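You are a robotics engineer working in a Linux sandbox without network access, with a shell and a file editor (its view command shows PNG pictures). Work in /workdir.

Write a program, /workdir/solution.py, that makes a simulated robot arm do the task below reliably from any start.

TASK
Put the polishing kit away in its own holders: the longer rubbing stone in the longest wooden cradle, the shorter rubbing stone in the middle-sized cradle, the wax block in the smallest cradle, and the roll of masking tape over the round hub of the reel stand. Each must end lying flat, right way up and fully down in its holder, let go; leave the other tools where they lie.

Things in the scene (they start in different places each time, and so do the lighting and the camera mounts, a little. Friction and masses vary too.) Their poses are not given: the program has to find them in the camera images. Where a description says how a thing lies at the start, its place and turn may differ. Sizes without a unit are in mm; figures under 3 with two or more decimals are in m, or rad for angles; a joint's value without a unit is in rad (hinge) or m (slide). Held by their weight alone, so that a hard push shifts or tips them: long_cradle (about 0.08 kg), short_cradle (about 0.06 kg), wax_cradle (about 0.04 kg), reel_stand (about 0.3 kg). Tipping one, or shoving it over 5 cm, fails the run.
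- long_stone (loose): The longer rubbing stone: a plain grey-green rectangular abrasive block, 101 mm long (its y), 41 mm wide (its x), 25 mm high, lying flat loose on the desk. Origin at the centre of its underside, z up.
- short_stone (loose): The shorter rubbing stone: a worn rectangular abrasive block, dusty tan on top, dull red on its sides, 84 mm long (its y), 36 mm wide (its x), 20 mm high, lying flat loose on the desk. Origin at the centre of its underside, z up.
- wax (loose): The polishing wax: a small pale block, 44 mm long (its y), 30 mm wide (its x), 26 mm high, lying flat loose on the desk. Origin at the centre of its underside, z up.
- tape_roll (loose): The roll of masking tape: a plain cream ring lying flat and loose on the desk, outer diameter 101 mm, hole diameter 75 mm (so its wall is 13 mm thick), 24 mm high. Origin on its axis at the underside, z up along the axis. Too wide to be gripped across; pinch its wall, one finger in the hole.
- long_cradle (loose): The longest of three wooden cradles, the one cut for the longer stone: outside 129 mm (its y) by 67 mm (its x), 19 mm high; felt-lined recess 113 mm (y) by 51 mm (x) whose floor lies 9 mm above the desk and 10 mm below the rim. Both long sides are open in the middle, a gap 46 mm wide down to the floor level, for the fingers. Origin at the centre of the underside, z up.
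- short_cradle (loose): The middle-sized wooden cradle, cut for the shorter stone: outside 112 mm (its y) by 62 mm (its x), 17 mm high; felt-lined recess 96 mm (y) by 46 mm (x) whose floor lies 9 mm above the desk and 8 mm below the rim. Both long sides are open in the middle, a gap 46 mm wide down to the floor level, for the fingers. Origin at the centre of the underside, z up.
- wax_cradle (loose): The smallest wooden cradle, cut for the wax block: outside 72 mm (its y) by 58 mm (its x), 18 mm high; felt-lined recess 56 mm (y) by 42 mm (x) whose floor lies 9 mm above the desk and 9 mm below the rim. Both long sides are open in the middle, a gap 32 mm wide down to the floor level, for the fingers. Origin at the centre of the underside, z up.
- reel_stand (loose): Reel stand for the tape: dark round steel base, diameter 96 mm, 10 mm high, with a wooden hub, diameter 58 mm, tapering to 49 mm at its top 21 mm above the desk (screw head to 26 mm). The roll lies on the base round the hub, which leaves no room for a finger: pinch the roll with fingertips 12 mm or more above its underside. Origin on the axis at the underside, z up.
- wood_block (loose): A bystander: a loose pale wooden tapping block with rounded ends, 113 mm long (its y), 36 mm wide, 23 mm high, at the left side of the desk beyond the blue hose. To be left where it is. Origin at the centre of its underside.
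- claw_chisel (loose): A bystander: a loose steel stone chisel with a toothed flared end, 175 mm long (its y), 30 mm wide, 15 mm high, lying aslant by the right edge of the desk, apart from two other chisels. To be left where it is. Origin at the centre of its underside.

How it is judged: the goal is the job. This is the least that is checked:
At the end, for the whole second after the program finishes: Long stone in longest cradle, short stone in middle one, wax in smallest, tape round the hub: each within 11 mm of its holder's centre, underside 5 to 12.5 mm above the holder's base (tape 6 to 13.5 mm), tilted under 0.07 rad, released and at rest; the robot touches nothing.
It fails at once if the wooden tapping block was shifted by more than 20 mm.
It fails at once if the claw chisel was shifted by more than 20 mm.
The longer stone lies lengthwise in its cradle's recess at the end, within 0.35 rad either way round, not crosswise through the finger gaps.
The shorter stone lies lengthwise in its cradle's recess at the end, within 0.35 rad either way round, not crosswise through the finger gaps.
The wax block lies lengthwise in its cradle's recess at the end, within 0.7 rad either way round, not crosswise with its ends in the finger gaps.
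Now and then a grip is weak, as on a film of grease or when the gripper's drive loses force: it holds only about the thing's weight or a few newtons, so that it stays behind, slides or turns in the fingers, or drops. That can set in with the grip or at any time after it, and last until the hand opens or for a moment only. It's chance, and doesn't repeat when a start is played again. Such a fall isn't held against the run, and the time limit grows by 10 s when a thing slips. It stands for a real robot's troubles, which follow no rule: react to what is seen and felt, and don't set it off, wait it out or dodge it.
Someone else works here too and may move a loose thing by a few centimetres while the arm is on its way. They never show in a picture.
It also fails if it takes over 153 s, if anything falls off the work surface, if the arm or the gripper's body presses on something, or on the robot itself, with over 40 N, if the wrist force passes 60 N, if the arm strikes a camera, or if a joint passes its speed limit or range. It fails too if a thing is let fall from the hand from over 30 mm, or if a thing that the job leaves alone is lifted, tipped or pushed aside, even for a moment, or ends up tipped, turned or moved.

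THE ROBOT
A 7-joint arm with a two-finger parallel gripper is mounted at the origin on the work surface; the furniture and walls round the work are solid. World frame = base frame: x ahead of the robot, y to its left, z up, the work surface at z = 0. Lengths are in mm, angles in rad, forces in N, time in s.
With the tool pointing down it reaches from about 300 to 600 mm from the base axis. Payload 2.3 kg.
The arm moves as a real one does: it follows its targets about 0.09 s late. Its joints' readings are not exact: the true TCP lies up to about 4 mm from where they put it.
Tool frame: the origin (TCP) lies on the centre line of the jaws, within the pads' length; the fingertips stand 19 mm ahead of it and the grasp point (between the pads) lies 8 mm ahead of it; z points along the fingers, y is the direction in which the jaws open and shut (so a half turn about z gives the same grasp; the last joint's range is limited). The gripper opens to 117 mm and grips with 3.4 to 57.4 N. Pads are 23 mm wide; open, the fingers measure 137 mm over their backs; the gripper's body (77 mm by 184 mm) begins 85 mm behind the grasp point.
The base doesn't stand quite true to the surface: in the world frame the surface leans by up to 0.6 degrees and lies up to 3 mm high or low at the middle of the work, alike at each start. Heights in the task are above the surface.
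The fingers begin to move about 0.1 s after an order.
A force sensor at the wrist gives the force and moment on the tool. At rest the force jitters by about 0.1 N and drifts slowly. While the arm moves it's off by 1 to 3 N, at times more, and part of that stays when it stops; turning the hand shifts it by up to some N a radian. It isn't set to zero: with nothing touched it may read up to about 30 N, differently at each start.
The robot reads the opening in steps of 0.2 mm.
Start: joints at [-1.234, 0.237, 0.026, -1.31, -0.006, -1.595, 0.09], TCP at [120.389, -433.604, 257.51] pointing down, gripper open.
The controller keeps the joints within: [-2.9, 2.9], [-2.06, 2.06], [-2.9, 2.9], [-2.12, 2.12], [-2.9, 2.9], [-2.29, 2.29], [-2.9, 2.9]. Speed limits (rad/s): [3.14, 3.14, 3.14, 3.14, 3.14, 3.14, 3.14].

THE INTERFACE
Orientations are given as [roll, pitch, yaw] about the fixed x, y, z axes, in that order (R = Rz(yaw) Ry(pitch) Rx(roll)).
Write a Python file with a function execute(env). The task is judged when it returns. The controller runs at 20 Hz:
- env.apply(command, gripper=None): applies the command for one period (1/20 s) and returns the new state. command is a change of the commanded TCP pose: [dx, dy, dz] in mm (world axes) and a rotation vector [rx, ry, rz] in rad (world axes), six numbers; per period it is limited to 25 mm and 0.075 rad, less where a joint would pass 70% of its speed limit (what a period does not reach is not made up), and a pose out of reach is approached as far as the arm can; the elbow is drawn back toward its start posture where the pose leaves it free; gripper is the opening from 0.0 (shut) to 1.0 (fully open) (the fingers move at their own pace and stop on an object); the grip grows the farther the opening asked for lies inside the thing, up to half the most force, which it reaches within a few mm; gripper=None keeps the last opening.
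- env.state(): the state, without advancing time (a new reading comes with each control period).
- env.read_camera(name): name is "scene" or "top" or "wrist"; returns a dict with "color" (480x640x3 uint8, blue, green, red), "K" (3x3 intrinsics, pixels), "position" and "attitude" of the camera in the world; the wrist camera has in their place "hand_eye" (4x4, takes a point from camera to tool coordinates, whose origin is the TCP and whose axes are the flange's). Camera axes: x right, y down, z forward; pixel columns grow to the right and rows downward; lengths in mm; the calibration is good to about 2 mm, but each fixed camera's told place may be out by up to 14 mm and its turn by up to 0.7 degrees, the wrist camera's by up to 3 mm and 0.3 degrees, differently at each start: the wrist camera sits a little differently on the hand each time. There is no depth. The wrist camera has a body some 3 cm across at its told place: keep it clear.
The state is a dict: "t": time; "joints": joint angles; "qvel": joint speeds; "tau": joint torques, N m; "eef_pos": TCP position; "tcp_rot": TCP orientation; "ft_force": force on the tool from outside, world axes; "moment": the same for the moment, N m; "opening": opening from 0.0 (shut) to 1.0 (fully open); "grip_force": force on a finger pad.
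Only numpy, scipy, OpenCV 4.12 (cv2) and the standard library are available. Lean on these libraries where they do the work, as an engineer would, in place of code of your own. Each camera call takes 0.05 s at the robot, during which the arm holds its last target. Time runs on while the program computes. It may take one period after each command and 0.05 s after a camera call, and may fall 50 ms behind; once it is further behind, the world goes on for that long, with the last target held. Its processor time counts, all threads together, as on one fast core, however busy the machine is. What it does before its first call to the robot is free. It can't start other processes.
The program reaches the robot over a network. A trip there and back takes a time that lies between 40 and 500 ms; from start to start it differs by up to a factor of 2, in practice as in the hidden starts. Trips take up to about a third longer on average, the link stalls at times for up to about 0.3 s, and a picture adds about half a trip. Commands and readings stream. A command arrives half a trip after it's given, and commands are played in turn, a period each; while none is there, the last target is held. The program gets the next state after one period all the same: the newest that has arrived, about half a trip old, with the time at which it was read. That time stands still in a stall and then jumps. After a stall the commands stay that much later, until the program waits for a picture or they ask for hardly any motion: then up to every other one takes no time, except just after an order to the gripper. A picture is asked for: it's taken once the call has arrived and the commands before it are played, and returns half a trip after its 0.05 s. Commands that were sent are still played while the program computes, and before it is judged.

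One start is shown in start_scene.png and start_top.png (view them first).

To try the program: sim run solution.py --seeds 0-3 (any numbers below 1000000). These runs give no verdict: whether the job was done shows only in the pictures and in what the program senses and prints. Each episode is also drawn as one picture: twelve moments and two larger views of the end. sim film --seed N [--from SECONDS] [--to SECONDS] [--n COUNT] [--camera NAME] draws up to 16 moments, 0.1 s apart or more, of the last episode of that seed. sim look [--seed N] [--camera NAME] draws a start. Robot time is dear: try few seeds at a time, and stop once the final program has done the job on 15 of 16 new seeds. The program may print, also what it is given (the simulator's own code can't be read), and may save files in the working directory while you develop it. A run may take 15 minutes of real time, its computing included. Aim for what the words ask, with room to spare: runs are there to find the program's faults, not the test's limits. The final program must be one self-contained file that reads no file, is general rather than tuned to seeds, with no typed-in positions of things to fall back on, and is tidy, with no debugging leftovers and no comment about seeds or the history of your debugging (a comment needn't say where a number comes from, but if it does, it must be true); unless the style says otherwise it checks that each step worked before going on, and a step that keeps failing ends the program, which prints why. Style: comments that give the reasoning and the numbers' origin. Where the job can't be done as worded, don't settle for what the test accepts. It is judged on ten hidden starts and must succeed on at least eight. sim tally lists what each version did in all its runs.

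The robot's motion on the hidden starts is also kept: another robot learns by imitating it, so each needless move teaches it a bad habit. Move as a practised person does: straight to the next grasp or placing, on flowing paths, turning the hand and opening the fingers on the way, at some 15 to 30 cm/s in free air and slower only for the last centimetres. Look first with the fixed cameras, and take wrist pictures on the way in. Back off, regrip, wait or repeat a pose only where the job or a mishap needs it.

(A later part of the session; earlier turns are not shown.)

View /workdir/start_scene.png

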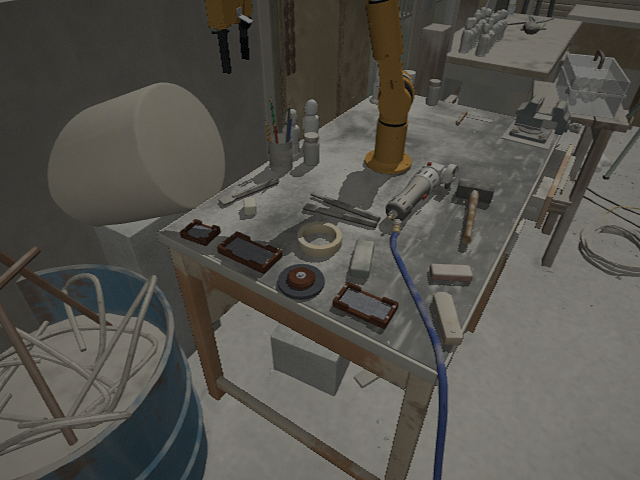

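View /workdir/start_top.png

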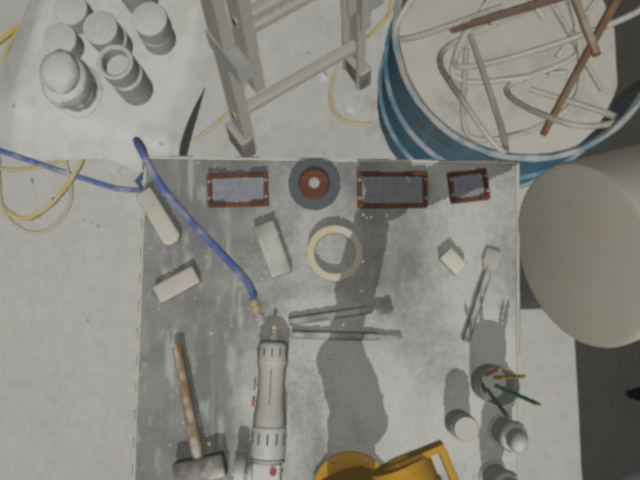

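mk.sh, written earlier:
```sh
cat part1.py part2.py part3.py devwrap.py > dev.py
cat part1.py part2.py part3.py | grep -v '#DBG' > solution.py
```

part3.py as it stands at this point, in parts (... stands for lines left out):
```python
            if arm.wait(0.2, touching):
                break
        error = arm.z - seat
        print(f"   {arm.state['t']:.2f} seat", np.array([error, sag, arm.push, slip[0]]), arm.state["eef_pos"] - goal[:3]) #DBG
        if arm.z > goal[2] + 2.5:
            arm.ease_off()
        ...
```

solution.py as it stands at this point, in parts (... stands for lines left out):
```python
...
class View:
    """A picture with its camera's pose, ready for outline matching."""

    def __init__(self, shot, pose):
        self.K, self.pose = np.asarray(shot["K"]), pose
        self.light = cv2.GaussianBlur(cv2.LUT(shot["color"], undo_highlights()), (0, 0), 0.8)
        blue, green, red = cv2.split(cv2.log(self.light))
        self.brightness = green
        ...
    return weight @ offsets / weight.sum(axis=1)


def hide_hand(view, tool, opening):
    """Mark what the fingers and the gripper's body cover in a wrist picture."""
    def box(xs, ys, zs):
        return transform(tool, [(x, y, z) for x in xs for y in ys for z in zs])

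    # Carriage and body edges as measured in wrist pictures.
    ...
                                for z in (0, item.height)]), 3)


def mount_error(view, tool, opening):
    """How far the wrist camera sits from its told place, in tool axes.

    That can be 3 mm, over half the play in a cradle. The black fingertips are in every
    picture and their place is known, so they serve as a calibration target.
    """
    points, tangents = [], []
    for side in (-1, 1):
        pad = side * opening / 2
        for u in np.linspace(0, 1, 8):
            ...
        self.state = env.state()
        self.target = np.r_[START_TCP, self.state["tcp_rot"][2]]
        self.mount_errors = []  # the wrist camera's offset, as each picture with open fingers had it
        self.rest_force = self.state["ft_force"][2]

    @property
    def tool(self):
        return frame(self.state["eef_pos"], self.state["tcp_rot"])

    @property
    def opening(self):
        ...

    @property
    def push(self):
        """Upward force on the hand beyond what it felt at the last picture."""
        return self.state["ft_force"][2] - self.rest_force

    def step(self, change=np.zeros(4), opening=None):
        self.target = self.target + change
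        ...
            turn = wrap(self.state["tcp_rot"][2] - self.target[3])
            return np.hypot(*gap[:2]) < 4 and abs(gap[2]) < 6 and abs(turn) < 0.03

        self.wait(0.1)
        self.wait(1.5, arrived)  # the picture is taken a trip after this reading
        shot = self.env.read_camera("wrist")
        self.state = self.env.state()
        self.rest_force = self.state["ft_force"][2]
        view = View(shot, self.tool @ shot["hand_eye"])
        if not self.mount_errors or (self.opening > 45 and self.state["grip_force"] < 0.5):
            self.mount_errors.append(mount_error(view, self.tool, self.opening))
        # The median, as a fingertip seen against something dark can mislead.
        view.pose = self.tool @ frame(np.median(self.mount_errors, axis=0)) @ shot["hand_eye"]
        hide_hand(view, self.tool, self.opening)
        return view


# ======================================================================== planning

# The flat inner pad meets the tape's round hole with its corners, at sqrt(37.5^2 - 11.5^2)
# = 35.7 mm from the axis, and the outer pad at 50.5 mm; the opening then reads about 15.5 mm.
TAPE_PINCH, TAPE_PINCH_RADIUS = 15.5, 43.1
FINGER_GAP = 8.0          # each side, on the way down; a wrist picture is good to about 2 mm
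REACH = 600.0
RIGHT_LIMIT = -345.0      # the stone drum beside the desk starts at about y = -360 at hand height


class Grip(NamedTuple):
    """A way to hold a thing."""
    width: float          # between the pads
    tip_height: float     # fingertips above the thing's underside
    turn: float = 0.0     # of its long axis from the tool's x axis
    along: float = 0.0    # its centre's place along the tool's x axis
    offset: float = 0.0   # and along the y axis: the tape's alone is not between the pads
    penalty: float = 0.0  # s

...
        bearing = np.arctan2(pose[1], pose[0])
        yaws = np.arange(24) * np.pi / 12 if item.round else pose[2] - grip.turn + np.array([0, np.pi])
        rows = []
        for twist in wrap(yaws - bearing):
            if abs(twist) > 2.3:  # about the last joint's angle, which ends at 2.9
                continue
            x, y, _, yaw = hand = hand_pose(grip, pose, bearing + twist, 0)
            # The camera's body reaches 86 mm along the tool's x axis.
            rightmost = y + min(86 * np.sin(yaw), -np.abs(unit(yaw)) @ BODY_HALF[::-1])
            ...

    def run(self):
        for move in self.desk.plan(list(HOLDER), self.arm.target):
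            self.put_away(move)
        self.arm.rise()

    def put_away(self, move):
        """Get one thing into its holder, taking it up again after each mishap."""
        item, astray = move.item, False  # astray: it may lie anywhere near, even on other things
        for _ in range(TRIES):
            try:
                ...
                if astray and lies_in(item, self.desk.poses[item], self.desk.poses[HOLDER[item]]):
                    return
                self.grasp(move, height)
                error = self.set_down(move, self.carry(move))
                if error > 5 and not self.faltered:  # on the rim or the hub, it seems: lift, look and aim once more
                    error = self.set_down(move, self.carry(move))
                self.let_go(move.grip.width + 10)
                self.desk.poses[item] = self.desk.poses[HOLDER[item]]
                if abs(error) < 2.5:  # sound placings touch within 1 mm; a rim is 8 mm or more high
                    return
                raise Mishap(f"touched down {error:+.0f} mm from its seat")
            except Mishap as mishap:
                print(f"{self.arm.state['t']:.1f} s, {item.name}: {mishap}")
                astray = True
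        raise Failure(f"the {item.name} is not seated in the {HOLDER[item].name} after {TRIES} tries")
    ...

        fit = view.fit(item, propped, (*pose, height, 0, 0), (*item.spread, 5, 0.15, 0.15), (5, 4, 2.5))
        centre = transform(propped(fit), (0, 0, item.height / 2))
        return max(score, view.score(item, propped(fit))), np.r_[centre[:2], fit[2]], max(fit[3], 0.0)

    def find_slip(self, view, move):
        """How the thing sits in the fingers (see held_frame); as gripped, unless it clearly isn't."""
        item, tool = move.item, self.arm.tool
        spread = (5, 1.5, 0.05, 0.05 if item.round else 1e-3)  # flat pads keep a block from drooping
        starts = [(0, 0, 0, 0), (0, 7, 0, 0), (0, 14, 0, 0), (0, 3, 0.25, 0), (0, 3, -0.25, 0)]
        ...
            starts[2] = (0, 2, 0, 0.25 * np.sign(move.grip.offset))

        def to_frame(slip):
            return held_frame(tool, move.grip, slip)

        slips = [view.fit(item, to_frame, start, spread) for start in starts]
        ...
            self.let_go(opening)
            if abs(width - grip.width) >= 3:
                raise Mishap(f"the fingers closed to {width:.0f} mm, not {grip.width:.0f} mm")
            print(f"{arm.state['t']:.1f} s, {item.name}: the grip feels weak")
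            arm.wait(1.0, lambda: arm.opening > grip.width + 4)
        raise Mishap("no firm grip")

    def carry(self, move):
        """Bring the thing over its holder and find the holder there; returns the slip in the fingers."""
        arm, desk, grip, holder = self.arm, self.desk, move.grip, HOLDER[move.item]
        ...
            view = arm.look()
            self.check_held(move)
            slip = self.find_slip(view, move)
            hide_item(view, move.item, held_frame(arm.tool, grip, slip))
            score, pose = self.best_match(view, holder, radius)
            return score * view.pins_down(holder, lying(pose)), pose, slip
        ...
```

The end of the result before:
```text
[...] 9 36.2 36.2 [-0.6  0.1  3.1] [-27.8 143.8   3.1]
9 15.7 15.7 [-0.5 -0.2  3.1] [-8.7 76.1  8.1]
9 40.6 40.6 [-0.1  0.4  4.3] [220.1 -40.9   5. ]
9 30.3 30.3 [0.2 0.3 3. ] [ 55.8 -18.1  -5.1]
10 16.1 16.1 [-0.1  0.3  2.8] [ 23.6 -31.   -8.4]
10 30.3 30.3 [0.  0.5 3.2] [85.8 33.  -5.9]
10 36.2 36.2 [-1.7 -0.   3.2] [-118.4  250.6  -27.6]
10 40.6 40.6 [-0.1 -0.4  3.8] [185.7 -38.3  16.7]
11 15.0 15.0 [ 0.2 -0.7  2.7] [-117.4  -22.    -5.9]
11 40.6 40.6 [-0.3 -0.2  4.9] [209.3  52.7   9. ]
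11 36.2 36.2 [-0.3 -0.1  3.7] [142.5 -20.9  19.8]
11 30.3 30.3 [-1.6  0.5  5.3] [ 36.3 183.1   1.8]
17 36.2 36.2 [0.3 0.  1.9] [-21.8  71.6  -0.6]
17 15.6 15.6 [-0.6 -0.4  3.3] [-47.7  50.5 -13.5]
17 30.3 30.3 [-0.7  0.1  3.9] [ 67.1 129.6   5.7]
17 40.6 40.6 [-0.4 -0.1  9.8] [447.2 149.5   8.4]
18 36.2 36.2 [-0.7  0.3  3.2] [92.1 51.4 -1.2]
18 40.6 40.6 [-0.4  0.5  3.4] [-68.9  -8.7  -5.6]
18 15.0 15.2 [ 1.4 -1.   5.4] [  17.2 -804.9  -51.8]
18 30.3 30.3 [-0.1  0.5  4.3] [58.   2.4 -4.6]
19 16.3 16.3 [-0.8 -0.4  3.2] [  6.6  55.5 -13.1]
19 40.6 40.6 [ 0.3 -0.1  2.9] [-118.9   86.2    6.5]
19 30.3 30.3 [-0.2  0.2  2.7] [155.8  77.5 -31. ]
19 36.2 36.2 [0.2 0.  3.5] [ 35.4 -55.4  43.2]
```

```bash
cd /workdir; python3 - <<'E'
def rep(a,b):
    global s
    assert a in s,a
    s=s.replace(a,b)
s=open('part2.py').read()
rep('''        self.rest_force = self.state["ft_force"][2]

    @property
    def tool(self):
        return frame(self.state["eef_pos"], self.state["tcp_rot"])
''','''        self.at_rest = self.state  # the reading at the last picture, to zero the force sensor by

    @property
    def tool(self):
        return frame(self.state["eef_pos"], self.state["tcp_rot"])
''')
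rep('''        """Upward force on the hand beyond what it felt at the last picture."""
        return self.state["ft_force"][2] - self.rest_force
''','''        """Upward force on the hand."""
        return self.state["ft_force"][2] - self.at_rest["ft_force"][2]

    @property
    def twist(self):
        """Size of the moment on the hand, N m."""
        return np.linalg.norm(self.state["moment"] - self.at_rest["moment"])
''')
a=s.index("        self.wait(0.1)\n");b=s.index("# ======================================================================== planning")
s=s[:a]+'''        self.wait(0.1)
        if not self.wait(2.0, arrived):  # the controller clipped part of the path
            self.target += np.r_[self.state["eef_pos"] - self.target[:3],
                                 wrap(self.state["tcp_rot"][2] - self.target[3])]
        shot = self.env.read_camera("wrist")
        self.state = self.at_rest = self.env.state()
        tool = self.tool_at_picture()
        view = View(shot, tool @ shot["hand_eye"], tool)
        if not self.mount_errors or (self.opening > 45 and self.state["grip_force"] < 0.5):
            self.mount_errors.append(mount_error(view, self.opening))
        # The median, as a fingertip seen against something dark can mislead.
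        view.pose = tool @ frame(np.median(self.mount_errors, axis=0)) @ shot["hand_eye"]
        hide_hand(view, self.opening)
        return view

    def tool_at_picture(self):
        """The tool's frame when the picture was taken, about 0.2 s before the present reading.

        The hand still sways round the base by a few mm, with a period near 0.8 s. A quarter of
        that earlier its place follows mainly from its present speed; the two factors are fitted
        to the scatter of things seen in several pictures.
        """
        (x, y, _), speeds = self.state["eef_pos"], self.state["qvel"]
        sideways = np.r_[unit(np.arctan2(y, x) + np.pi / 2), 0]
        offset = (self.state["eef_pos"] - self.target[:3]) @ sideways
        # Joints 1 and 3 swing the TCP on about its distance from the base, joint 5 on about 300 mm.
        speed = np.hypot(x, y) * (speeds[0] + speeds[2]) + 300 * speeds[4]
        return frame(-np.clip(0.82 * offset + 0.12 * speed, -6, 6) * sideways) @ self.tool


'''+s[b:]
rep("for twist in wrap(yaws - bearing):\n            if abs(twist) > 2.3","for angle in wrap(yaws - bearing):\n            if abs(angle) > 2.3")
rep("bearing + twist","bearing + angle")
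open('part2.py','w').write(s)
s=open('part1.py').read()
rep('''    def __init__(self, shot, pose):
        self.K, self.pose = np.asarray(shot["K"]), pose
''','''    def __init__(self, shot, pose, tool=None):
        self.K, self.pose = np.asarray(shot["K"]), pose
        self.tool = tool      # wrist pictures: the tool's frame
''')
rep("def hide_hand(view, tool, opening)","def hide_hand(view, opening)")
rep("return transform(tool, [(x, y, z)","return transform(view.tool, [(x, y, z)")
rep("def mount_error(view, tool, opening)","def mount_error(view, opening)")
rep("    points, tangents = [], []\n","    tool, points, tangents = view.tool, [], []\n")
open('part1.py','w').write(s)
s=open('part3.py').read()
rep("item, tool = move.item, self.arm.tool","item = move.item")
rep("return held_frame(tool, move.grip, slip)","return held_frame(view.tool, move.grip, slip)")
rep("held_frame(arm.tool, grip, slip))","held_frame(view.tool, grip, slip))")
a=s.index("                error = self.set_down(move, self.carry(move))\n                if error > 5");b=s.index("            except Mishap")
s=s[:a]+'''                self.place(move)
                return
'''+s[b:]
rep('''    def carry(self, move):''','''    def place(self, move):
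        """Take the held thing to its holder and let go; any doubt about its seat calls for a look."""
        error = self.set_down(move, self.carry(move))
        if error > 5 and not self.faltered:  # on the rim or the hub: lift, look and aim once more
            error = self.set_down(move, self.carry(move))
        twist = self.arm.twist
        self.let_go(move.grip.width + 10)
        self.desk.poses[move.item] = self.desk.poses[HOLDER[move.item]]
        # Sound placings stop within 1 mm of the proper height, with under 0.3 N m on the wrist. A
        # thing caught on one side turns in the fingers, which shows less in the height than there.
        if self.faltered or twist > 0.45 or not -2.0 < error < 1.2:
            raise Mishap(f"doubtful seat ({error:+.0f} mm, {twist:.1f} N m)")

    def carry(self, move):''')
rep('''        return max(score, view.score(item, propped(fit))), np.r_[centre[:2], fit[2]], max(fit[3], 0.0)
''','''        floors = [h.floor for h in HOLDER.values() if h.distance(self.desk.poses[h], centre[:2]) < 0]
        score = max(score, view.score(item, propped(fit)))
        return score, np.r_[centre[:2], fit[2]], max(fit[3], 0.0, *floors)
''')
rep('''            self.put_away(move)
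        self.arm.rise()''','''            self.put_away(move)
            self.report(move.item, f"seated in the {HOLDER[move.item].name}")
        self.arm.rise()

    def report(self, item, news):
        print(f"{self.arm.state['t']:.1f} s, {item.name}: {news}")''')
rep('''print(f"{self.arm.state['t']:.1f} s, {item.name}: {mishap}")''',"self.report(item, mishap)")
rep('''print(f"{arm.state['t']:.1f} s, {item.name}: the grip feels weak")''','self.report(item, "the grip feels weak")')
rep("np.array([error, sag, arm.push, slip[0]])","np.array([error, sag, arm.push, slip[0], arm.twist])")
open('part3.py','w').write(s)
E
sh mk.sh; cat solution.py; awk 'length>104' solution.py | wc -l
```

```bash
cd /workdir; sim run dev.py --seeds 15-20 | grep -v -E ' held |shifts|^     \[' | cut -c1-170
```

```text
"""Put the polishing kit away: two stones and the wax in their cradles, the tape on its stand.

One picture from the top camera finds all the things and fixes the order of work. Each
thing then gets one wrist picture just before the grasp and one just before the placing;
the second also shows how it sits in the fingers. The opening tells whether it is held,
the height at which it touches down whether it is seated.

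Things are found by their outlines. The pale blocks are as bright as the dusty desk and
the hand throws hard shadows on them, so the outlines are sought mainly in colour ratios,
which neither dust nor shadow changes. Units: mm, rad, N, s.
"""
from dataclasses import dataclass
from functools import lru_cache
from typing import NamedTuple

import cv2
import numpy as np
from scipy import ndimage
from scipy.optimize import least_squares
from scipy.spatial.transform import Rotation

cv2.setNumThreads(1)  # the time of all threads counts, so more of them only cost

# ---- The robot, from the task sheet ----
PERIOD = 0.05
START_TCP = (120.389, -433.604, 257.51)  # the controller's first target
FULL_OPENING = 117.0
TIP = 19.0                # fingertips ahead of the TCP
PAD_HALF = 11.5
FINGER_HALF = 12.6        # the finger behind the pad, as measured in wrist pictures
BODY_HALF = (38.5, 92.0)
FINGER_THICK = 10.0       # (137 over the backs - 117) / 2


def desk_height(xy):
    """The desk's plane, which is alike at each start: fitted to five fingertip touches."""
    return -1.25 + 0.0066 * (xy[0] - 450.0) - 0.0066 * xy[1]


def unit(angle):
    return np.array([np.cos(angle), np.sin(angle)]).T


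def wrap(angle, period=2 * np.pi):
    return (angle + period / 2) % period - period / 2


def frame(position, rpy=(0, 0, 0)):
    """4x4 transform from a position and [roll, pitch, yaw]."""
    T = np.eye(4)
    T[:3, :3] = Rotation.from_euler("xyz", rpy).as_matrix()
    T[:3, 3] = position
    return T


def transform(T, points):
    return np.asarray(points) @ T[:3, :3].T + T[:3, 3]


def lying(pose, height=0.0):
    """Frame of a thing lying flat at pose = (x, y, heading of its long axis)."""
    return frame((pose[0], pose[1], desk_height(pose) + height), (0, 0, pose[2]))


# ======================================================================== shapes

# A colour edge is (ratio, step): which log ratio shows it, and the step in that ratio,
# inside minus outside, that counts as clear: about a third of what sample pictures show.
RED = 0                   # log(red / blue)
PALE_RED, PALE_GREEN = 1, 2   # log(red / blue) and log(green / blue), the holders' wood blanked
GREENISH, TAN, CREAM = (PALE_GREEN, 0.014), (PALE_RED, 0.02), (PALE_GREEN, 0.04)
WOOD, BLUE_STEEL = (RED, 0.18), (RED, -0.06)
SHRINK = 1.6              # outlines measure about this much less across than the things do


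def box_wall(length, width, low, high, step, inward=False):
    """Points round a rectangular wall, as rows (x, y, normal x, normal y, low, high, step).

    The ends get nearly as many points as the sides: it is the ends that tell a short
    block from a part of a longer one.
    """
    rows, sign = [], -1 if inward else 1
    length, width = length - SHRINK, width - SHRINK
    for side in (-1, 1):
        rows += [(x, side * width / 2, 0, side * sign, low, high, step)
                 for x in np.linspace(-1, 1, 12) * (length / 2 - 6)]
        rows += [(side * length / 2, y, side * sign, 0, low, high, step)
                 for y in np.linspace(-1, 1, 9) * (width / 2 - 6)]
    return np.array(rows)


def round_wall(diameter, low, high, step, inward=False):
    radial = unit(np.linspace(0, 2 * np.pi, 36, endpoint=False))
    return np.c_[radial * (diameter - SHRINK / 2) / 2, -radial if inward else radial,
                 np.tile((low, high, step), (len(radial), 1))]


@dataclass(eq=False)
class Shape:
    """A thing's size and walls; x is its long axis, the origin the centre of its underside."""
    name: str
    length: float
    width: float
    height: float
    ratio: int
    walls: np.ndarray
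    round: bool = False
    plain: bool = False   # blocks: the top is one plain face
    floor: float = 0.0    # holders: the height at which their thing lies
    recess: tuple = None  # cradles: its length and width

    @property
    def spread(self):
        """How freely a fit may change (x, y, heading); a round thing has no heading."""
        return 10, 10, 1e-3 if self.round else 0.2

    def footprint(self, pose):
        return transform(lying(pose), self.walls[:, :3] * (1, 1, 0))[:, :2]

    def outline(self, T, eye):
        """World points and tangents of the outline seen from eye.

        A wall that faces the eye ends at its foot, one that faces away at its top.
        """
        xy, normal = self.walls[:, :2], self.walls[:, 2:4]
        local_eye = (eye - T[:3, 3]) @ T[:3, :3]
        facing = np.sum((local_eye[:2] - xy) * normal, axis=1) > 0
        points = np.c_[xy, np.where(facing, self.walls[:, 4], self.walls[:, 5])]
        tangents = np.c_[-normal[:, 1], normal[:, 0], np.zeros(len(xy))]
        return transform(T, points), tangents @ T[:3, :3].T

    def hull(self, T):
        """World points that enclose the thing."""
        rim = (unit(np.linspace(0, 2 * np.pi, 24)) if self.round
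               else np.array([(1, 1), (1, -1), (-1, 1), (-1, -1)]))
        rim = rim * (self.length / 2, self.width / 2)
        return transform(T, [(*xy, z) for xy in rim for z in (0, self.height)])

    def distance(self, pose, xy):
        """How far points lie outside the footprint (negative: inside)."""
        offset = np.asarray(xy) - pose[:2]
        if self.round:
            return np.linalg.norm(offset, axis=-1) - self.length / 2
        return np.maximum(np.abs(offset @ unit(pose[2])) - self.length / 2,
                          np.abs(offset @ unit(pose[2] + np.pi / 2)) - self.width / 2)


def block(name, length, width, height, edge, bevel=3.0):
    """Its edges are rounded, so the outline runs about bevel mm off the top and the foot."""
    return Shape(name, length, width, height, edge[0],
                 box_wall(length, width, bevel, height - bevel, edge[1]), plain=True)


def cradle(name, outside, height, recess, gap, floor=9.0):
    walls = np.r_[box_wall(*outside, 1.0, height - 1.0, WOOD[1]),
                  box_wall(*recess, floor, height - 1.0, WOOD[1], inward=True)]
    walls[np.abs(walls[:, 0]) < gap / 2, 5] = floor  # the finger gaps
    return Shape(name, *outside, height, RED, walls, floor=floor, recess=recess)


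# Sizes from the task sheet.
LONG_STONE = block("long stone", 101, 41, 25, GREENISH)
SHORT_STONE = block("short stone", 84, 36, 20, TAN)
WAX = block("wax", 44, 30, 26, GREENISH, bevel=2.0)
TAPPING_BLOCK = block("tapping block", 113, 36, 23, TAN)  # sought so as not to pass for a stone
TAPE_HOLE, HUB = 75, 58
TAPE = Shape("tape", 101, 101, 24, PALE_GREEN, round=True,
             walls=np.r_[round_wall(101, 0, 24, CREAM[1]),
                         round_wall(TAPE_HOLE, 0, 24, CREAM[1], inward=True)])
HOLDER = {
    LONG_STONE: cradle("long cradle", (129, 67), 19, (113, 51), 46),
    SHORT_STONE: cradle("middle cradle", (112, 62), 17, (96, 46), 46),
    WAX: cradle("wax cradle", (72, 58), 18, (56, 42), 32),
    TAPE: Shape("reel stand", 96, 96, 21, RED, round=True, floor=10.0,
                walls=np.r_[round_wall(96, 0, 10, BLUE_STEEL[1]), round_wall(HUB, 10, 15, WOOD[1])]),
}


# ======================================================================== seeing

BRIGHTNESS_STEP = 0.12    # a clear step in log brightness
BRIGHTNESS_SHARE = 0.3    # brightness edges count less than colour edges: shadows have them too
UNSEEN_SUPPORT = 0.3      # a hidden point: more than a missing edge, less than a found one
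# A thing in full view scores 0.8 to 1, a holder half hidden by the held thing about 0.7, and
# stray edges mostly under 0.6. The less a match was expected, the more it must score.
FOUND, LIKELY, SURE = 0.5, 0.63, 0.72


def undo_highlights():
    """Table from pixel value to light. The cameras squeeze values above about 212, which
    washes colours out; the curve is fitted to the desk's colour in bright pictures."""
    value = np.arange(256, dtype=np.float32)
    return np.where(value > 212, 212 - 50 * np.log(1 - (value - 212) / 50), value) + 4


class View:
    """A picture with its camera's pose, ready for outline matching."""

    def __init__(self, shot, pose, tool=None):
        self.K, self.pose = np.asarray(shot["K"]), pose
        self.tool = tool      # wrist pictures: the tool's frame
        self.light = cv2.GaussianBlur(cv2.LUT(shot["color"], undo_highlights()), (0, 0), 0.8)
        blue, green, red = cv2.split(cv2.log(self.light))
        self.brightness = green
        # Ratios count from the picture's median, the grey desk, which takes out the lamps' colour.
        red, green = (ratio - np.median(ratio[::8, ::8]) for ratio in (red - blue, green - blue))
        # Wood is far warmer than any pale thing, so it would reverse the step at such a thing's
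        # edge. It measures 0.8 in red, or half that through haze. From the yellowish things it
        # differs in hue; from the short stone's red sides (0.3) only in strength.
        strong, brown = (cv2.dilate(wood.astype(np.uint8), np.ones((5, 5)))
                         for wood in (red > 0.37, (red > 0.16) & (green < 0.5 * red)))
        self.ratios = (red, red * (1 - strong), green * (1 - brown))
        self.clear = np.zeros(green.shape, np.uint8)  # 1 where nothing is known to be in the way
        self.clear[3:-3, 3:-3] = 1

    @property
    def eye(self):
        return self.pose[:3, 3]

    def project(self, points):
        pixels = (points - self.eye) @ self.pose[:3, :3] @ self.K.T
        return pixels[..., :2] / pixels[..., 2:]

    def project_outline(self, points, tangents):
        """Pixels of outline points, and the outward directions there."""
        pixels = self.project(points)
        along = self.project(points + tangents) - pixels
        along /= np.linalg.norm(along, axis=1, keepdims=True)
        return pixels, np.c_[-along[:, 1], along[:, 0]]

    def slide(self, pose, height, new_height):
        """The pose on the same line of sight at another height above the desk."""
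        depth = self.eye[2] - desk_height(pose)
        return np.r_[self.eye[:2] + (pose[:2] - self.eye[:2]) * (depth - new_height) / (depth - height),
                     pose[2]]

    @staticmethod
    def sample(image, pixels, order=1):
        return ndimage.map_coordinates(image, (pixels[..., 1], pixels[..., 0]), order=order)

    def hide(self, points, margin):
        """Mark what lies behind a convex body as unseen; margin in pixels."""
        hull = cv2.convexHull(np.round(self.project(points)).astype(np.int32))
        cv2.fillConvexPoly(self.clear, hull, 0)
        cv2.polylines(self.clear, [hull], True, 0, 2 * margin)

    def from_above(self, image, corner, size, cell, z):
        """Resample onto the plane z; columns run along world x, rows along world y."""
        plane = np.c_[(cell, 0, 0), (0, cell, 0), np.r_[corner, z] - self.eye]
        return cv2.warpPerspective(image, self.K @ self.pose[:3, :3].T @ plane, tuple(size),
                                   flags=cv2.INTER_LINEAR | cv2.WARP_INVERSE_MAP)

    def across(self, image, pixels, outward, reach, order=1):
        """A row of values through each outline point, from reach pixels inside to reach outside."""
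        offsets = np.arange(-reach, reach + 1)
        return self.sample(image, pixels[:, None] + offsets[:, None] * outward[:, None], order)

    def edges(self, shape, T, reach):
        """Colour and brightness steps across a shape's outline, in units of a clear step."""
        pixels, outward = self.project_outline(*shape.outline(T, self.eye))
        colour, bright = (steps_in(self.across(image, pixels, outward, reach + 2))
                          for image in (self.ratios[shape.ratio], self.brightness))
        seen = self.across(self.clear, pixels, outward, reach, order=0) > 0
        return pixels, outward, colour / shape.walls[:, 6:], np.abs(bright) / BRIGHTNESS_STEP, seen

    def score(self, shape, T):
        """How much of the outline the picture bears out: about 0 to 1."""
        _, _, colour, bright, seen = self.edges(shape, T, 1)
        support = (1 - BRIGHTNESS_SHARE) * np.tanh(colour) + BRIGHTNESS_SHARE * np.tanh(bright)
        # Hidden points count a little, and as doubtful: a mere glimpse could be anything.
        seen = seen[:, 1]
        score = np.average(np.where(seen, support.max(axis=1), UNSEEN_SUPPORT),
                           weights=np.where(seen, 1.0, 0.4))
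        return score * self.plainness(shape, T) if shape.plain else score

    def pins_down(self, shape, T):
        """Whether edges in two directions are seen; along one edge a fit could slide."""
        _, outward, colour, _, seen = self.edges(shape, T, 1)
        outward = outward[seen[:, 1] & (colour.max(axis=1) > 1)]
        return np.linalg.eigvalsh(outward.T @ outward)[0] > 5

    def plainness(self, shape, T):
        """Share of a block's top face that has one pale colour: stray edges can mimic an outline."""
        grid = np.mgrid[-0.35:0.35:9j, -0.3:0.3:5j, 1:2].reshape(3, -1).T
        pixels = self.project(transform(T, grid * (shape.length, shape.width, shape.height)))
        pixels = pixels[self.sample(self.clear, pixels, order=0) > 0]
        if len(pixels) < 10:
            return 0.0
        colour = self.sample(self.ratios[RED], pixels)
        return np.mean(np.abs(colour - np.clip(np.median(colour), 0, 0.3)) < 0.07)

    def fit(self, shape, to_frame, start, spread, reaches=(5.0, 2.5)):
        """Parameters of to_frame that lay the outline on the edges within reach (mm).

        spread is how far each parameter may stray from start for the price of one pixel.
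        """
        params = start = np.array(start, float)
        for reach in reaches:
            T = to_frame(params)
            reach = max(2, round(reach * self.K[0, 0] / np.linalg.norm(T[:3, 3] - self.eye)))
            pixels, outward, colour, bright, seen = self.edges(shape, T, reach)
            strength = (np.arcsinh(np.maximum(colour, 0)) + 0.5 * np.tanh(bright)) * seen
            targets = pixels + peak_offsets(strength)[:, None] * outward
            weight = np.clip(strength.max(axis=1) - 0.3, 0, 1) * seen[:, reach]

            def misfit(p):
                gaps = self.project(shape.outline(to_frame(p), self.eye)[0]) - targets
                return np.r_[weight * np.sum(gaps * outward, axis=1), (p - start) / spread]

            params = least_squares(misfit, params, loss="soft_l1", f_scale=0.7,
                                   x_scale=spread, max_nfev=6).x
        return params

    def candidates(self, shape, centre, radius, height, count):
        """The likeliest poses within radius (x, y) of centre, by trying all on a grid."""
        cell, directions = 2.5, 48
< truncated lines 317-800 >
...mes(pick, place) + place[:, 3] + after
                    picks.extend(pick)
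                    times.extend(grip.penalty + pick[:, 3] + table.min(axis=1))
                    plans += [[Move(item, grip, row[2], place[k, 2]), *sequels[k]]
                              for row, k in zip(pick, table.argmin(axis=1))]
            return np.array(picks), np.array(times), plans

        def best_from(hands, left):
            if not left:
                return np.zeros(len(hands)), [[]] * len(hands)
            picks, times, plans = beginnings(left)
            table = travel_times(hands, picks) + times
            return table.min(axis=1), [plans[k] for k in table.argmin(axis=1)]

        return best_from(hand[None, [0, 1, 3]], tuple(items))[1][0]


# ======================================================================== the job

SEARCH_RADIUS = 65.0      # the top camera's error plus a move of a few centimetres
MOVED = 8.0               # the cameras agree to about 4 mm on a thing that has not been moved
FIRM_GRIP = 20.0          # a sound grip reads about 29 N, a slippery one about half of that
TRIES = 5


def lies_in(item, pose, holder_pose):
    """Whether a thing at pose fits within its holder, with 1 mm to spare for the picture's error."""
    if item.round:
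        return np.hypot(*(pose - holder_pose)[:2]) < (TAPE_HOLE - HUB) / 2 - 1
    corners = transform(np.linalg.inv(lying(holder_pose)), item.hull(lying(pose)))
    return bool(np.all(np.abs(corners[:, :2]) < np.array(HOLDER[item].recess) / 2 - 1))


class Job:
    def __init__(self, env):
        self.arm = Arm(env)
        self.desk = Desk(env)
        self.holding = False
        self.faltered = False  # the present grip has felt weak, or took the thing from a slope

    def run(self):
        for move in self.desk.plan(list(HOLDER), self.arm.target):
            self.put_away(move)
            self.report(move.item, f"seated in the {HOLDER[move.item].name}")
        self.arm.rise()

    def report(self, item, news):
        print(f"{self.arm.state['t']:.1f} s, {item.name}: {news}")

    def put_away(self, move):
        """Get one thing into its holder, taking it up again after each mishap."""
        item, astray = move.item, False  # astray: it may lie anywhere near, even on other things
        for _ in range(TRIES):
            try:
                move, height = self.approach(move, astray)
                if astray and lies_in(item, self.desk.poses[item], self.desk.poses[HOLDER[item]]):
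                    return
                self.grasp(move, height)
                self.place(move)
                return
            except Mishap as mishap:
                self.report(item, mishap)
                astray = True
        raise Failure(f"the {item.name} is not seated in the {HOLDER[item].name} after {TRIES} tries")

    # ---- finding things with the wrist camera ----

    def best_match(self, view, shape, radius=SEARCH_RADIUS, height=0.0):
        """(score, pose); of two like matches, the one nearer to where the shape was last known."""
        known = self.desk.poses[shape]
        matches = view.find(shape, known, radius, height)
        return max(matches, key=lambda m: m[0] - 0.1 * np.hypot(*(m[1] - known)[:2]) / radius)

    def align_cameras(self, view):
        """Measure the top camera's error, up to 30 mm, on all the things that a wrist picture shows."""
        for shape in (*HOLDER.values(), *HOLDER):
            points, _ = shape.outline(lying(self.desk.poses[shape]), view.eye)
            if view.sample(view.clear, view.project(points), order=0).mean() > 0.45:
                score, pose = view.find(shape, self.desk.first_seen[shape], 35.0, count=1)[0]
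                if score > SURE:
                    self.desk.update(shape, pose)

    def find_item(self, view, item, astray, radius=SEARCH_RADIUS):
        """(score, pose, height of the underside's centre above the desk)."""
        if not astray:
            return (*self.best_match(view, item, radius), 0.0)
        holder = HOLDER[item]
        if np.hypot(*(self.desk.poses[holder] - self.desk.poses[item])[:2]) < 80:
            score, pose = self.best_match(view, holder, 25.0)  # the mishap may have shifted it
            if score > FOUND:
                self.desk.update(holder, pose)
        score, pose, height = max(((*self.best_match(view, item, radius, h), h)
                                   for h in (0.0, holder.floor, 20.0)), key=lambda m: m[0])

        def flat_at(level):
            guess = view.slide(pose, item.height / 2 + height, item.height / 2 + level)
            return view.fit(item, lambda p: lying(p, level), guess, item.spread)

        if lies_in(item, seated := flat_at(holder.floor), self.desk.poses[holder]):
            return score, seated, holder.floor
        on_desk = flat_at(0.0)
        if self.desk.room(item.footprint(on_desk), {item}) > 1:  # nothing there to lie on
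            return score, on_desk, 0.0

        def propped(p):
            return lying(p, p[3]) @ frame((0, 0, 0), (p[4], p[5], 0))

        fit = view.fit(item, propped, (*pose, height, 0, 0), (*item.spread, 5, 0.15, 0.15), (5, 4, 2.5))
        centre = transform(propped(fit), (0, 0, item.height / 2))
        floors = [h.floor for h in HOLDER.values() if h.distance(self.desk.poses[h], centre[:2]) < 0]
        score = max(score, view.score(item, propped(fit)))
        return score, np.r_[centre[:2], fit[2]], max(fit[3], 0.0, *floors)

    def find_slip(self, view, move):
        """How the thing sits in the fingers (see held_frame); as gripped, unless it clearly isn't."""
        item = move.item
        spread = (5, 1.5, 0.05, 0.05 if item.round else 1e-3)  # flat pads keep a block from drooping
        starts = [(0, 0, 0, 0), (0, 7, 0, 0), (0, 14, 0, 0), (0, 3, 0.25, 0), (0, 3, -0.25, 0)]
        if item.round:
            starts[2] = (0, 2, 0, 0.25 * np.sign(move.grip.offset))

        def to_frame(slip):
            return held_frame(view.tool, move.grip, slip)

        slips = [view.fit(item, to_frame, start, spread) for start in starts]
        scores = [view.score(item, to_frame(slip)) for slip in slips]
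        scores[0] += 0.08  # the benefit of the doubt
        slip = slips[np.argmax(scores)]
        # One picture gives depth only to about 6 mm and tilt to 0.13 rad. Within that, and with a
        # grip that never faltered, only the place along the pads is in question.
        if self.faltered or slip[1] > 8 or np.abs(slip[2:]).max() > 0.17:
            return slip
        return view.fit(item, to_frame, starts[0], (5, 0.01, 1e-4, 1e-4))

    # ---- the steps ----

    def approach(self, move, astray):
        """Go over the thing and find it there; returns the move, revised if need be, and its height."""
        arm, desk, item = self.arm, self.desk, move.item
        first = not arm.mount_errors

        def look_from(tip_height, opening):
            arm.travel(hand_pose(move.grip, desk.poses[item], yaw, tip_height - move.grip.tip_height),
                       opening)
            return arm.look()

        yaw = arm.target[3] if astray else move.pick_yaw
        if first:  # with the fingers still wide open, which suits mount_error best
            arm.swing_in(hand_pose(move.grip, desk.poses[item], yaw, LOOK_HEIGHT))
            view = arm.look()
            self.align_cameras(view)
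        elif astray:
            view = look_from(LOOK_HEIGHT + 20, FULL_OPENING)
        else:
            view = look_from(LOOK_HEIGHT, move.grip.width + 2 * FINGER_GAP)
        score, pose, height = self.find_item(view, item, astray)
        if score < (SURE if astray or np.hypot(*(pose - desk.poses[item])[:2]) > MOVED else FOUND):
            # Behind a finger or farther off: from 150 mm up the picture spans half the desk.
            score, pose, height = self.find_item(look_from(150.0, FULL_OPENING), item, True, 150.0)
            if score > LIKELY:
                desk.poses[item] = pose
                view = look_from(LOOK_HEIGHT + 20, FULL_OPENING)
                score, pose, height = self.find_item(view, item, True, 25.0)
            if score < LIKELY:
                raise Failure(f"the {item.name} is not to be seen lying flat; it may have tipped over")
        desk.update(item, pose)
        if astray or np.hypot(*(desk.shifts[item] - desk.top_error)) > MOVED:
            # Its neighbours are others now. What it lies on is not in the fingers' way.
            move, = desk.plan([item], arm.target, desk.overlapping(item) if height > 6 else ())
        return move, height

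    def grasp(self, move, height):
        arm, item, grip = self.arm, move.item, move.grip
        goal = hand_pose(grip, self.desk.poses[item], move.pick_yaw, height)
        # In a tight place, share the room evenly between the thing and its neighbour.
        room = self.desk.room(finger_spots(goal, grip), {item})
        gap = FINGER_GAP if height else np.clip((FINGER_GAP + room) / 2, 3.5, FINGER_GAP)
        opening = grip.width + 2 * gap
        top = goal[2] - grip.tip_height + item.height  # z with the fingertips level with its top
        margin = 10.0 if height else 2.0               # a propped thing may slope
        if not arm.lower(goal, top + margin + 3, top + margin, opening):
            arm.ease_off()
            if arm.z > top - 6:
                raise Mishap("a finger landed on something")

        def closed():
            return arm.state["grip_force"] > 0.5 and arm.opening < grip.width + 2.5 or self.lost(grip)

        for _ in range(2):
            # 10 mm inside the thing gives the full force, and makes its loss show in the opening.
            arm.step(opening=grip.width - 10)
            arm.wait(1.5, lambda: closed() or arm.push > 2 * BUMP_FORCE)
            if arm.push > 2 * BUMP_FORCE:
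                arm.ease_off()
                arm.wait(1.0, closed)
            firm = arm.wait(0.35, lambda: arm.state["grip_force"] > FIRM_GRIP)  # outlasts a link stall
            width = arm.opening
            if firm and abs(width - grip.width) < 3:
                self.holding, self.faltered = True, height > 0
                return
            self.let_go(opening)
            if abs(width - grip.width) >= 3:
                raise Mishap(f"the fingers closed to {width:.0f} mm, not {grip.width:.0f} mm")
            self.report(item, "the grip feels weak")
            arm.wait(1.0, lambda: arm.opening > grip.width + 4)
        raise Mishap("no firm grip")

    def place(self, move):
        """Take the held thing to its holder and let go; any doubt about its seat calls for a look."""
        error = self.set_down(move, self.carry(move))
        if error > 5 and not self.faltered:  # on the rim or the hub: lift, look and aim once more
            error = self.set_down(move, self.carry(move))
        twist = self.arm.twist
        self.let_go(move.grip.width + 10)
        self.desk.poses[move.item] = self.desk.poses[HOLDER[move.item]]
        # Sound placings stop within 1 mm of the proper height, with under 0.3 N m on the wrist. A
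        # thing caught on one side turns in the fingers, which shows less in the height than there.
        if self.faltered or twist > 0.45 or not -2.0 < error < 1.2:
            raise Mishap(f"doubtful seat ({error:+.0f} mm, {twist:.1f} N m)")

    def carry(self, move):
        """Bring the thing over its holder and find the holder there; returns the slip in the fingers."""
        arm, desk, grip, holder = self.arm, self.desk, move.grip, HOLDER[move.item]

        def look_from(aside, height, radius):
            goal = hand_pose(grip, desk.poses[holder], move.place_yaw, height)
            goal[:2] += aside
            arm.travel(goal, hang=TIP + grip.tip_height, stop=lambda: self.note_loss(move))
            self.check_held(move)
            view = arm.look()
            self.check_held(move)
            slip = self.find_slip(view, move)
            hide_item(view, move.item, held_frame(view.tool, grip, slip))
            score, pose = self.best_match(view, holder, radius)
            return score * view.pins_down(holder, lying(pose)), pose, slip

        score, pose, slip = look_from(0.0, LOOK_HEIGHT, SEARCH_RADIUS)
        if score < (LIKELY if np.hypot(*(pose - desk.poses[holder])[:2]) > MOVED else FOUND):
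            # The holder has been moved, and the thing hides too much of it: look past it.
            score, pose, slip = look_from((-60.0, 0.0), TRAVEL_HEIGHT + 20, SEARCH_RADIUS + 15)
            if score < FOUND:
                raise Failure(f"the {holder.name} is not to be seen")
        desk.update(holder, pose)
        return slip

    def set_down(self, move, slip):
        """Lower the thing until it touches; returns how far above its proper height the hand stopped."""
        arm, item, grip, holder = self.arm, move.item, move.grip, HOLDER[move.item]
        goal = hand_pose(grip, self.desk.poses[holder], move.place_yaw, holder.floor)
        tool = frame(goal[:3], (np.pi, 0, goal[3]))
        meant, held = item.hull(held_frame(tool, grip)), item.hull(held_frame(tool, grip, slip))
        goal[:2] += (meant - held).mean(axis=0)[:2]
        sag = max(meant[:, 2].min() - held[:, 2].min(), 0)
        seat = goal[2]
        rim = seat + sag + holder.height - holder.floor

        def touching():
            return arm.push > (2.5 if arm.z < goal[2] + 3 else BUMP_FORCE)

        # Aim 1 mm deep, which presses with about 5 N; feel further only if nothing is there.
        # The picture overrates the sag by up to 6 mm.
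        for z in np.arange(seat + max(sag - 6, 0) - 1, seat - 8, -3.0):
            goal[2] = z
            if arm.lower(goal, rim + 8, rim + 2, stop=lambda: self.note_loss(move)):
                arm.wait(1.5, lambda: touching() or arm.z < goal[2] + 0.3 or self.note_loss(move))
            self.check_held(move)
            if arm.wait(0.2, touching):
                break
        error = arm.z - seat
        if arm.z > goal[2] + 2.5:
            arm.ease_off()
        return error

    def let_go(self, opening):
        self.holding = False
        self.arm.step(opening=opening)
        self.arm.wait(0.2)  # the fingers start 0.1 s after the order

    def lost(self, grip):
        return self.arm.opening < grip.width - 5

    def note_loss(self, move):
        """Whether the thing has left the fingers; the first reading that says so tells where."""
        self.faltered |= self.arm.state["grip_force"] < FIRM_GRIP
        if self.holding and self.lost(move.grip):
            self.holding = False
            T = held_frame(self.arm.tool, move.grip)
            self.desk.poses[move.item] = np.r_[T[:2, 3], np.arctan2(T[1, 0], T[0, 0])]
        return not self.holding

    def check_held(self, move):
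        if self.note_loss(move):
            raise Mishap("slipped from the fingers")


def execute(env):
    try:
        Job(env).run()
    except Failure as failure:
        print(f"Stopped: {failure}.")
4
```

```text
seed 15: ran (26.65 s, 1.07 s of it while the program computed)
  peaks (forces smoothed over 0.04 s; joint_speed as a share of its limit): {'wrist_N': 3.61, 'joint_speed': 0.35}
  printed:
       5.17 short stone 0.0 [0.97 0.41 0.39] [332.18 302.87   1.05] [ 0. -0. -0.]
       7.31 grip [36.22 28.68 -0.87 39.94] [-0.11 -0.3  -0.27]
       10.11 middle cradle 0.0 [0.71 0.38 0.37] [545.71 185.77   1.66] [-0.25 -1.31 -0.01]
       11.63 seat [-0.12  0.    3.2   0.06  0.17] [-0.01  0.04  0.88]
    11.9 s, short stone: seated in the middle cradle
       13.82 tape 0.0 [0.89 0.23 0.2 ] [430.21  80.16  -0.  ] [ 0.89 -2.5  -0.  ]
       15.51 grip [16.31 27.31  0.08  9.68] [-0.44 -0.   -0.16]
       17.79 reel stand 0.0 [0.71 0.34 0.28] [546.03 -88.91  -0.  ] [ 0.09  1.63 -0.  ]
       19.44 seat [-0.21  0.    3.42  0.16  0.09] [ 0.01 -0.05  0.79]
    19.7 s, tape: seated in the reel stand
       21.94 wax 0.0 [0.5  0.48 0.48] [ 572.25 -341.97    1.64] [ 11.16 -29.42  -1.43]
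       23.88 wax cradle 0.0 [0.97] [ 529.75 -237.4     1.59] [-0.47  1.58 -0.  ]
       23.88 wax 0.0 [0.59 0.57 0.57] [ 570.92 -301.8     1.52] [ 9.88 10.09 -1.55]
       23.88 wax 9.0 [0.6  0.58 0.56] [ 570.63 -341.28    1.81] [  9.59 -29.39  -1.26]
       23.88 wax 20.0 [0.6  0.56 0.  ] [ 569.74 -337.95    1.82] [  8.69 -26.06  -1.25]
       propped [ 570.   -338.      1.82   19.65   -0.01    0.  ] 0.5626481115527894
    Stopped: the wax is not to be seen lying flat; it may have tipped over.
    data/r20_28579.pkl
seed 16: ran (47.54 s, 1.41 s of it while the program computed)
  peaks (forces smoothed over 0.04 s; joint_speed as a share of its limit): {'wrist_N': 13.75, 'joint_speed': 0.31}; upsets: ['long_stone was moved 20 mm at 12.6 s']
  printed:
       4.38 short stone 0.0 [0.98 0.54 0.46] [ 408.11 -195.59    1.7 ] [-0.01  0.03  0.  ]
       6.49 grip [36.22 28.7   1.14 30.93] [ 0.54 -0.01 -0.39]
       9.44 middle cradle 0.0 [0.72 0.56 0.4 ] [555.15  56.12   1.56] [1.13 1.16 0.01]
       11.18 seat [-0.3   0.    2.62 -0.09  0.1 ] [-0.22  0.01  0.7 ]
    11.4 s, short stone: seated in the middle cradle
       13.51 tape 0.0 [0.88 0.25 0.19] [423.48  87.27   0.  ] [ 0.39 -1.74  0.  ]
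       15.29 grip [15.93 26.66 -0.2  35.1 ] [-0.54 -0.22 -0.22]
       18.26 reel stand 0.0 [0.52 0.28 0.27] [549.39 187.34   0.  ] [ 0.08 -1.54  0.  ]
       20.03 reel stand 0.0 [0.8  0.3  0.26] [548.35 188.85  -0.  ] [-0.95 -0.03 -0.  ]
       22.52 seat [-0.33  0.    2.68  0.85  0.13] [0.18 0.13 0.67]
    22.8 s, tape: seated in the reel stand
       25.50 long stone 0.0 [0.83 0.57 0.51] [354.3  293.17   1.5 ] [20.13 -7.5   0.02]
       27.98 grip [40.58 28.69  0.56 51.65] [ 0.3  -0.02 -0.47]
       31.29 long cradle 0.0 [0.7  0.53 0.44] [537.06 -91.05   1.53] [-0.33 -1.06 -0.  ]
       32.95 seat [3.15 0.   8.02 1.12 0.34] [ 0.04 -0.14  4.15]
    33.2 s, long stone: doubtful seat (+3 mm, 0.6 N m)
       34.85 long cradle 0.0 [0.88 0.55 0.36] [538.16 -90.92   1.53] [1.1  0.13 0.  ]
       34.85 long stone 0.0 [0.84 0.57 0.41] [537.64 -94.03   1.53] [ 0.58 -2.97  0.  ]
       34.85 long stone 9.0 [0.95 0.56 0.4 ] [537.25 -91.78   1.53] [ 0.18 -0.73  0.  ]
       34.85 long stone 20.0 [0.53 0.42 0.27] [536.94 -91.21   1.55] [-0.12 -0.16  0.03]
    34.9 s, long stone: seated in the long cradle
       36.99 wax 0.0 [0.91 0.35 0.  ] [455.6  -43.51   1.68] [ 0.61 -0.12  0.02]
       39.08 grip [30.34 28.7   0.45 16.45] [ 0.1   0.01 -0.04]
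       41.73 wax cradle 0.0 [0.77 0.33 0.29] [ 506.81 -233.54    1.55] [ 1.92  0.68 -0.  ]
       43.52 seat [-0.13  0.    2.9  -2.03  0.07] [ 0.04 -0.04  0.87]
    43.8 s, wax: seated in the wax cradle
    data/r22_26924.pkl
seed 17: ran (41.15 s, 1.18 s of it while the program computed)
  peaks (forces smoothed over 0.04 s; joint_speed as a share of its limit): {'wrist_N': 6.45, 'joint_speed': 0.38}
  printed:
       4.55 long stone 0.0 [0.93 0.51 0.44] [ 398.64 -164.97    3.01] [-0.  0. -0.]
       6.92 grip [40.58 28.74  0.11 17.81] [-0.79 -0.11 -0.37]
       10.16 long cradle 0.0 [0.69 0.41 0.41] [547.88 190.44   1.5 ] [-0.77 -1.52  0.  ]
       11.80 seat [0.05 0.   3.46 0.36 0.14] [-0.11  0.03  1.05]
    12.1 s, long stone: seated in the long cradle
       14.23 tape 0.0 [0.89 0.22 0.17] [422.94  95.16   0.  ] [-1.08 -3.21  0.  ]
       15.99 grip [15.55 28.06  0.76 21.24] [ 0.05  0.11 -0.01]
       18.05 reel stand 0.0 [0.72 0.29 0.28] [540.57  48.72   0.  ] [-1.09 -1.79  0.  ]
       19.78 seat [-0.05  0.    2.51  0.73  0.09] [0.32 0.01 0.95]
    20.0 s, tape: seated in the reel stand
       22.58 short stone 0.0 [0.95 0.5  0.48] [351.37 275.79   0.71] [-1.2  -1.29  0.01]
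       24.55 grip [36.22 28.69  0.36 46.05] [ 0.01 -0.34 -0.09]
       27.68 middle cradle 0.0 [0.72 0.43 0.41] [547.26 -87.98   1.56] [ 1.19 -0.95  0.01]
       29.29 seat [0.1  0.   2.62 0.53 0.05] [ 0.03 -0.    1.1 ]
    29.5 s, short stone: seated in the middle cradle
       31.57 wax 0.0 [0.97 0.   0.  ] [433.87 -86.54   1.74] [ 0.13 -1.52 -0.  ]
       33.58 grip [30.34 29.05 -0.67 47.72] [ 0.04  0.01 -0.02]
       35.77 wax cradle 0.0 [0.76 0.41 0.41] [ 512.88 -208.2     1.51] [ 0.92 -2.7  -0.  ]
       37.44 seat [-0.09  0.    2.89  0.18  0.07] [ 0.07 -0.07  0.91]
    37.7 s, wax: seated in the wax cradle
    data/r21_29400.pkl
seed 18: ran (38.56 s, 1.08 s of it while the program computed)
  peaks (forces smoothed over 0.04 s; joint_speed as a share of its limit): {'wrist_N': 6.47, 'joint_speed': 0.48}; upsets: ['long_stone was moved 35 mm at 19.1 s']
  printed:
       4.45 short stone 0.0 [0.97 0.41 0.37] [ 389.75 -200.84    2.78] [0.02 0.   0.  ]
       6.38 grip [36.22 28.7   0.58 20.14] [-0.75  0.12 -0.38]
       8.88 middle cradle 0.0 [0.73 0.55 0.4 ] [547.33 -93.04   1.47] [ 2.14 -1.03  0.  ]
       10.43 seat [-0.31  0.    2.64  1.58  0.01] [-0.    0.01  0.69]
    10.7 s, short stone: seated in the middle cradle
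       12.39 wax 0.0 [0.95 0.   0.  ] [470.7  -26.4    1.25] [ 0.28  0.45 -0.02]
       14.29 grip [30.34 28.7  -0.17 16.73] [ 0.01 -0.   -0.01]
       16.07 wax cradle 0.0 [0.75 0.35 0.33] [541.19  51.7    1.58] [0.51 1.46 0.  ]
       17.77 seat [-0.04  0.    2.52 -0.23  0.07] [0.08 0.03 0.96]
    18.0 s, wax: seated in the wax cradle
       19.67 tape 0.0 [0.86 0.24 0.19] [427.78  84.62   0.  ] [-2.01  3.    0.  ]
       21.42 grip [16.12 34.58 -0.4  20.93] [ 0.24  0.1  -0.3 ]
       23.51 reel stand 0.0 [0.74 0.34 0.33] [524.71 187.22   0.  ] [-1.18  2.09  0.  ]
       25.11 seat [0.42 0.   3.11 2.86 0.06] [0.25 0.16 1.42]
    25.3 s, tape: seated in the reel stand
       27.32 long stone 0.0 [0.93 0.5  0.32] [396.38 288.84   0.27] [28.97 15.7  -0.01]
       29.86 grip [40.58 28.63  0.63 22.8 ] [-0.22  0.05 -0.25]
       33.33 long cradle 0.0 [0.66 0.5  0.45] [ 531.83 -229.57    1.6 ] [ 1.26 -4.39  0.  ]
       35.12 seat [0.   0.   2.66 0.89 0.2 ] [-0.3  -0.54  1.  ]
    35.4 s, long stone: seated in the long cradle
    data/r23_27449.pkl
seed 19: ran (40.38 s, 1.19 s of it while the program computed)
  peaks (forces smoothed over 0.04 s; joint_speed as a share of its limit): {'wrist_N': 8.53, 'joint_speed': 0.48}
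  printed:
       4.35 wax 0.0 [0.95 0.35 0.27] [ 420.55 -173.73    1.13] [-0.08 -0.21  0.  ]
       6.52 grip [30.34 28.68  0.66 40.88] [-0.27  0.17 -0.33]
       8.66 wax cradle 0.0 [0.77 0.47 0.41] [545.96 -88.54   1.66] [ 1.15 -1.12 -0.01]
       10.40 seat [-0.31  0.    2.63  0.75  0.02] [0.03 0.04 0.69]
    10.7 s, wax: seated in the wax cradle
       13.12 tape 0.0 [0.9  0.39 0.23] [423.3  102.07   0.  ] [-0.62 -0.44  0.  ]
       14.92 grip [15.36 28.7   0.97 46.55] [ 0.1   0.01 -0.25]
       17.37 reel stand 0.0 [0.66 0.35 0.24] [547.17 187.81  -0.  ] [ 2.6  -2.72 -0.  ]
       19.27 seat [-0.32  0.    2.81  1.39  0.02] [0.43 0.11 0.68]
    19.5 s, tape: seated in the reel stand
       21.72 long stone 0.0 [0.91 0.51 0.4 ] [345.21 298.     1.94] [ 2.93 -2.67 -0.  ]
       23.93 grip [40.58 28.67  0.35 43.23] [-0.06 -0.12 -0.14]
       26.64 long cradle 0.0 [0.7  0.48 0.35] [540.28  45.67   1.65] [ 1.03 -1.87 -0.01]
       28.40 seat [ 0.03  0.    3.01 -1.54  0.14] [ 0.05 -0.06  1.03]
    28.7 s, long stone: seated in the long cradle
       30.98 short stone 0.0 [0.93 0.54 0.42] [417.63 -72.54   2.38] [ 0.03 -0.51 -0.01]
       32.93 grip [36.22 28.7   0.37 62.15] [-0.21 -0.05 -0.05]
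       35.14 middle cradle 0.0 [0.72 0.45 0.37] [ 528.88 -227.9     1.57] [ 1.56 -2.58  0.  ]
       36.67 seat [-0.07  0.    5.5   0.35  0.14] [ 0.   -0.01  0.93]
    36.9 s, short stone: seated in the middle cradle
    data/r24_28672.pkl
seed 20: ran (44.83 s, 1.28 s of it while the program computed)
  peaks (forces smoothed over 0.04 s; joint_speed as a share of its limit): {'wrist_N': 6.47, 'joint_speed': 0.47}; upsets: ['long_stone was moved 26 mm at 3.4 s']
  printed:
       4.78 tape 0.0 [0.89 0.16 0.15] [432.65 -55.35  -0.  ] [-0. -0.  0.]
       6.73 grip [15.36 28.74 -0.04 43.35] [-1.   -0.83 -0.49]
       9.67 reel stand 0.0 [0.7  0.29 0.27] [551.29 186.88  -0.  ] [ 0.64 -3.73 -0.  ]
       11.58 seat [-0.58  0.    2.61 -1.56  0.04] [0.04 0.03 0.42]
    11.8 s, tape: seated in the reel stand
       14.17 short stone 0.0 [0.98 0.48 0.43] [371.28 278.25   0.27] [ 0.84 -5.62  0.01]
       16.15 grip [36.22 28.67  1.08 30.11] [-0.59 -0.58 -0.44]
       19.30 middle cradle 0.0 [0.73 0.48 0.38] [544.   -90.23   1.5 ] [-0.62 -3.58 -0.  ]
       21.04 seat [-0.09  0.    2.63  2.11  0.06] [ 0.07 -0.09  0.91]
    21.3 s, short stone: seated in the middle cradle
       23.47 wax 0.0 [0.87 0.42 0.21] [ 444.54 -196.25    0.84] [-1.36  2.57  0.  ]
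       25.57 grip [30.34 28.7   0.45 27.9 ] [ 0.06 -0.07 -0.24]
       28.41 wax cradle 0.0 [0.75 0.39 0.29] [517.14  66.61   1.54] [-1.23 -3.17  0.01]
       30.33 seat [-0.19  0.    4.51  0.13  0.05] [-0.03  0.06  0.81]
    30.6 s, wax: seated in the wax cradle
       32.76 long stone 0.0 [0.82 0.48 0.45] [390.29 117.78   1.11] [-20.67  11.63   0.02]
       35.41 grip [40.58 28.69  0.16 18.39] [ 0.23 -0.   -0.04]
       38.92 long cradle 0.0 [0.72 0.59 0.44] [ 535.04 -234.14    1.49] [-0.95 -0.4  -0.  ]
       40.77 seat [-0.07  0.    3.26 -0.25  0.13] [-0.12 -0.03  0.93]
    41.0 s, long stone: seated in the long cradle
    data/r25_30790.pkl
seed 15 drawn, picture: /workdir/pics/film_27_15.png
seed 16 drawn, picture: /workdir/pics/film_27_16.png
seed 17 drawn, picture: /workdir/pics/film_27_17.png
seed 18 drawn, picture: /workdir/pics/film_27_18.png
seed 19 drawn, picture: /workdir/pics/film_27_19.png
seed 20 drawn, picture: /workdir/pics/film_27_20.png
6 run
```

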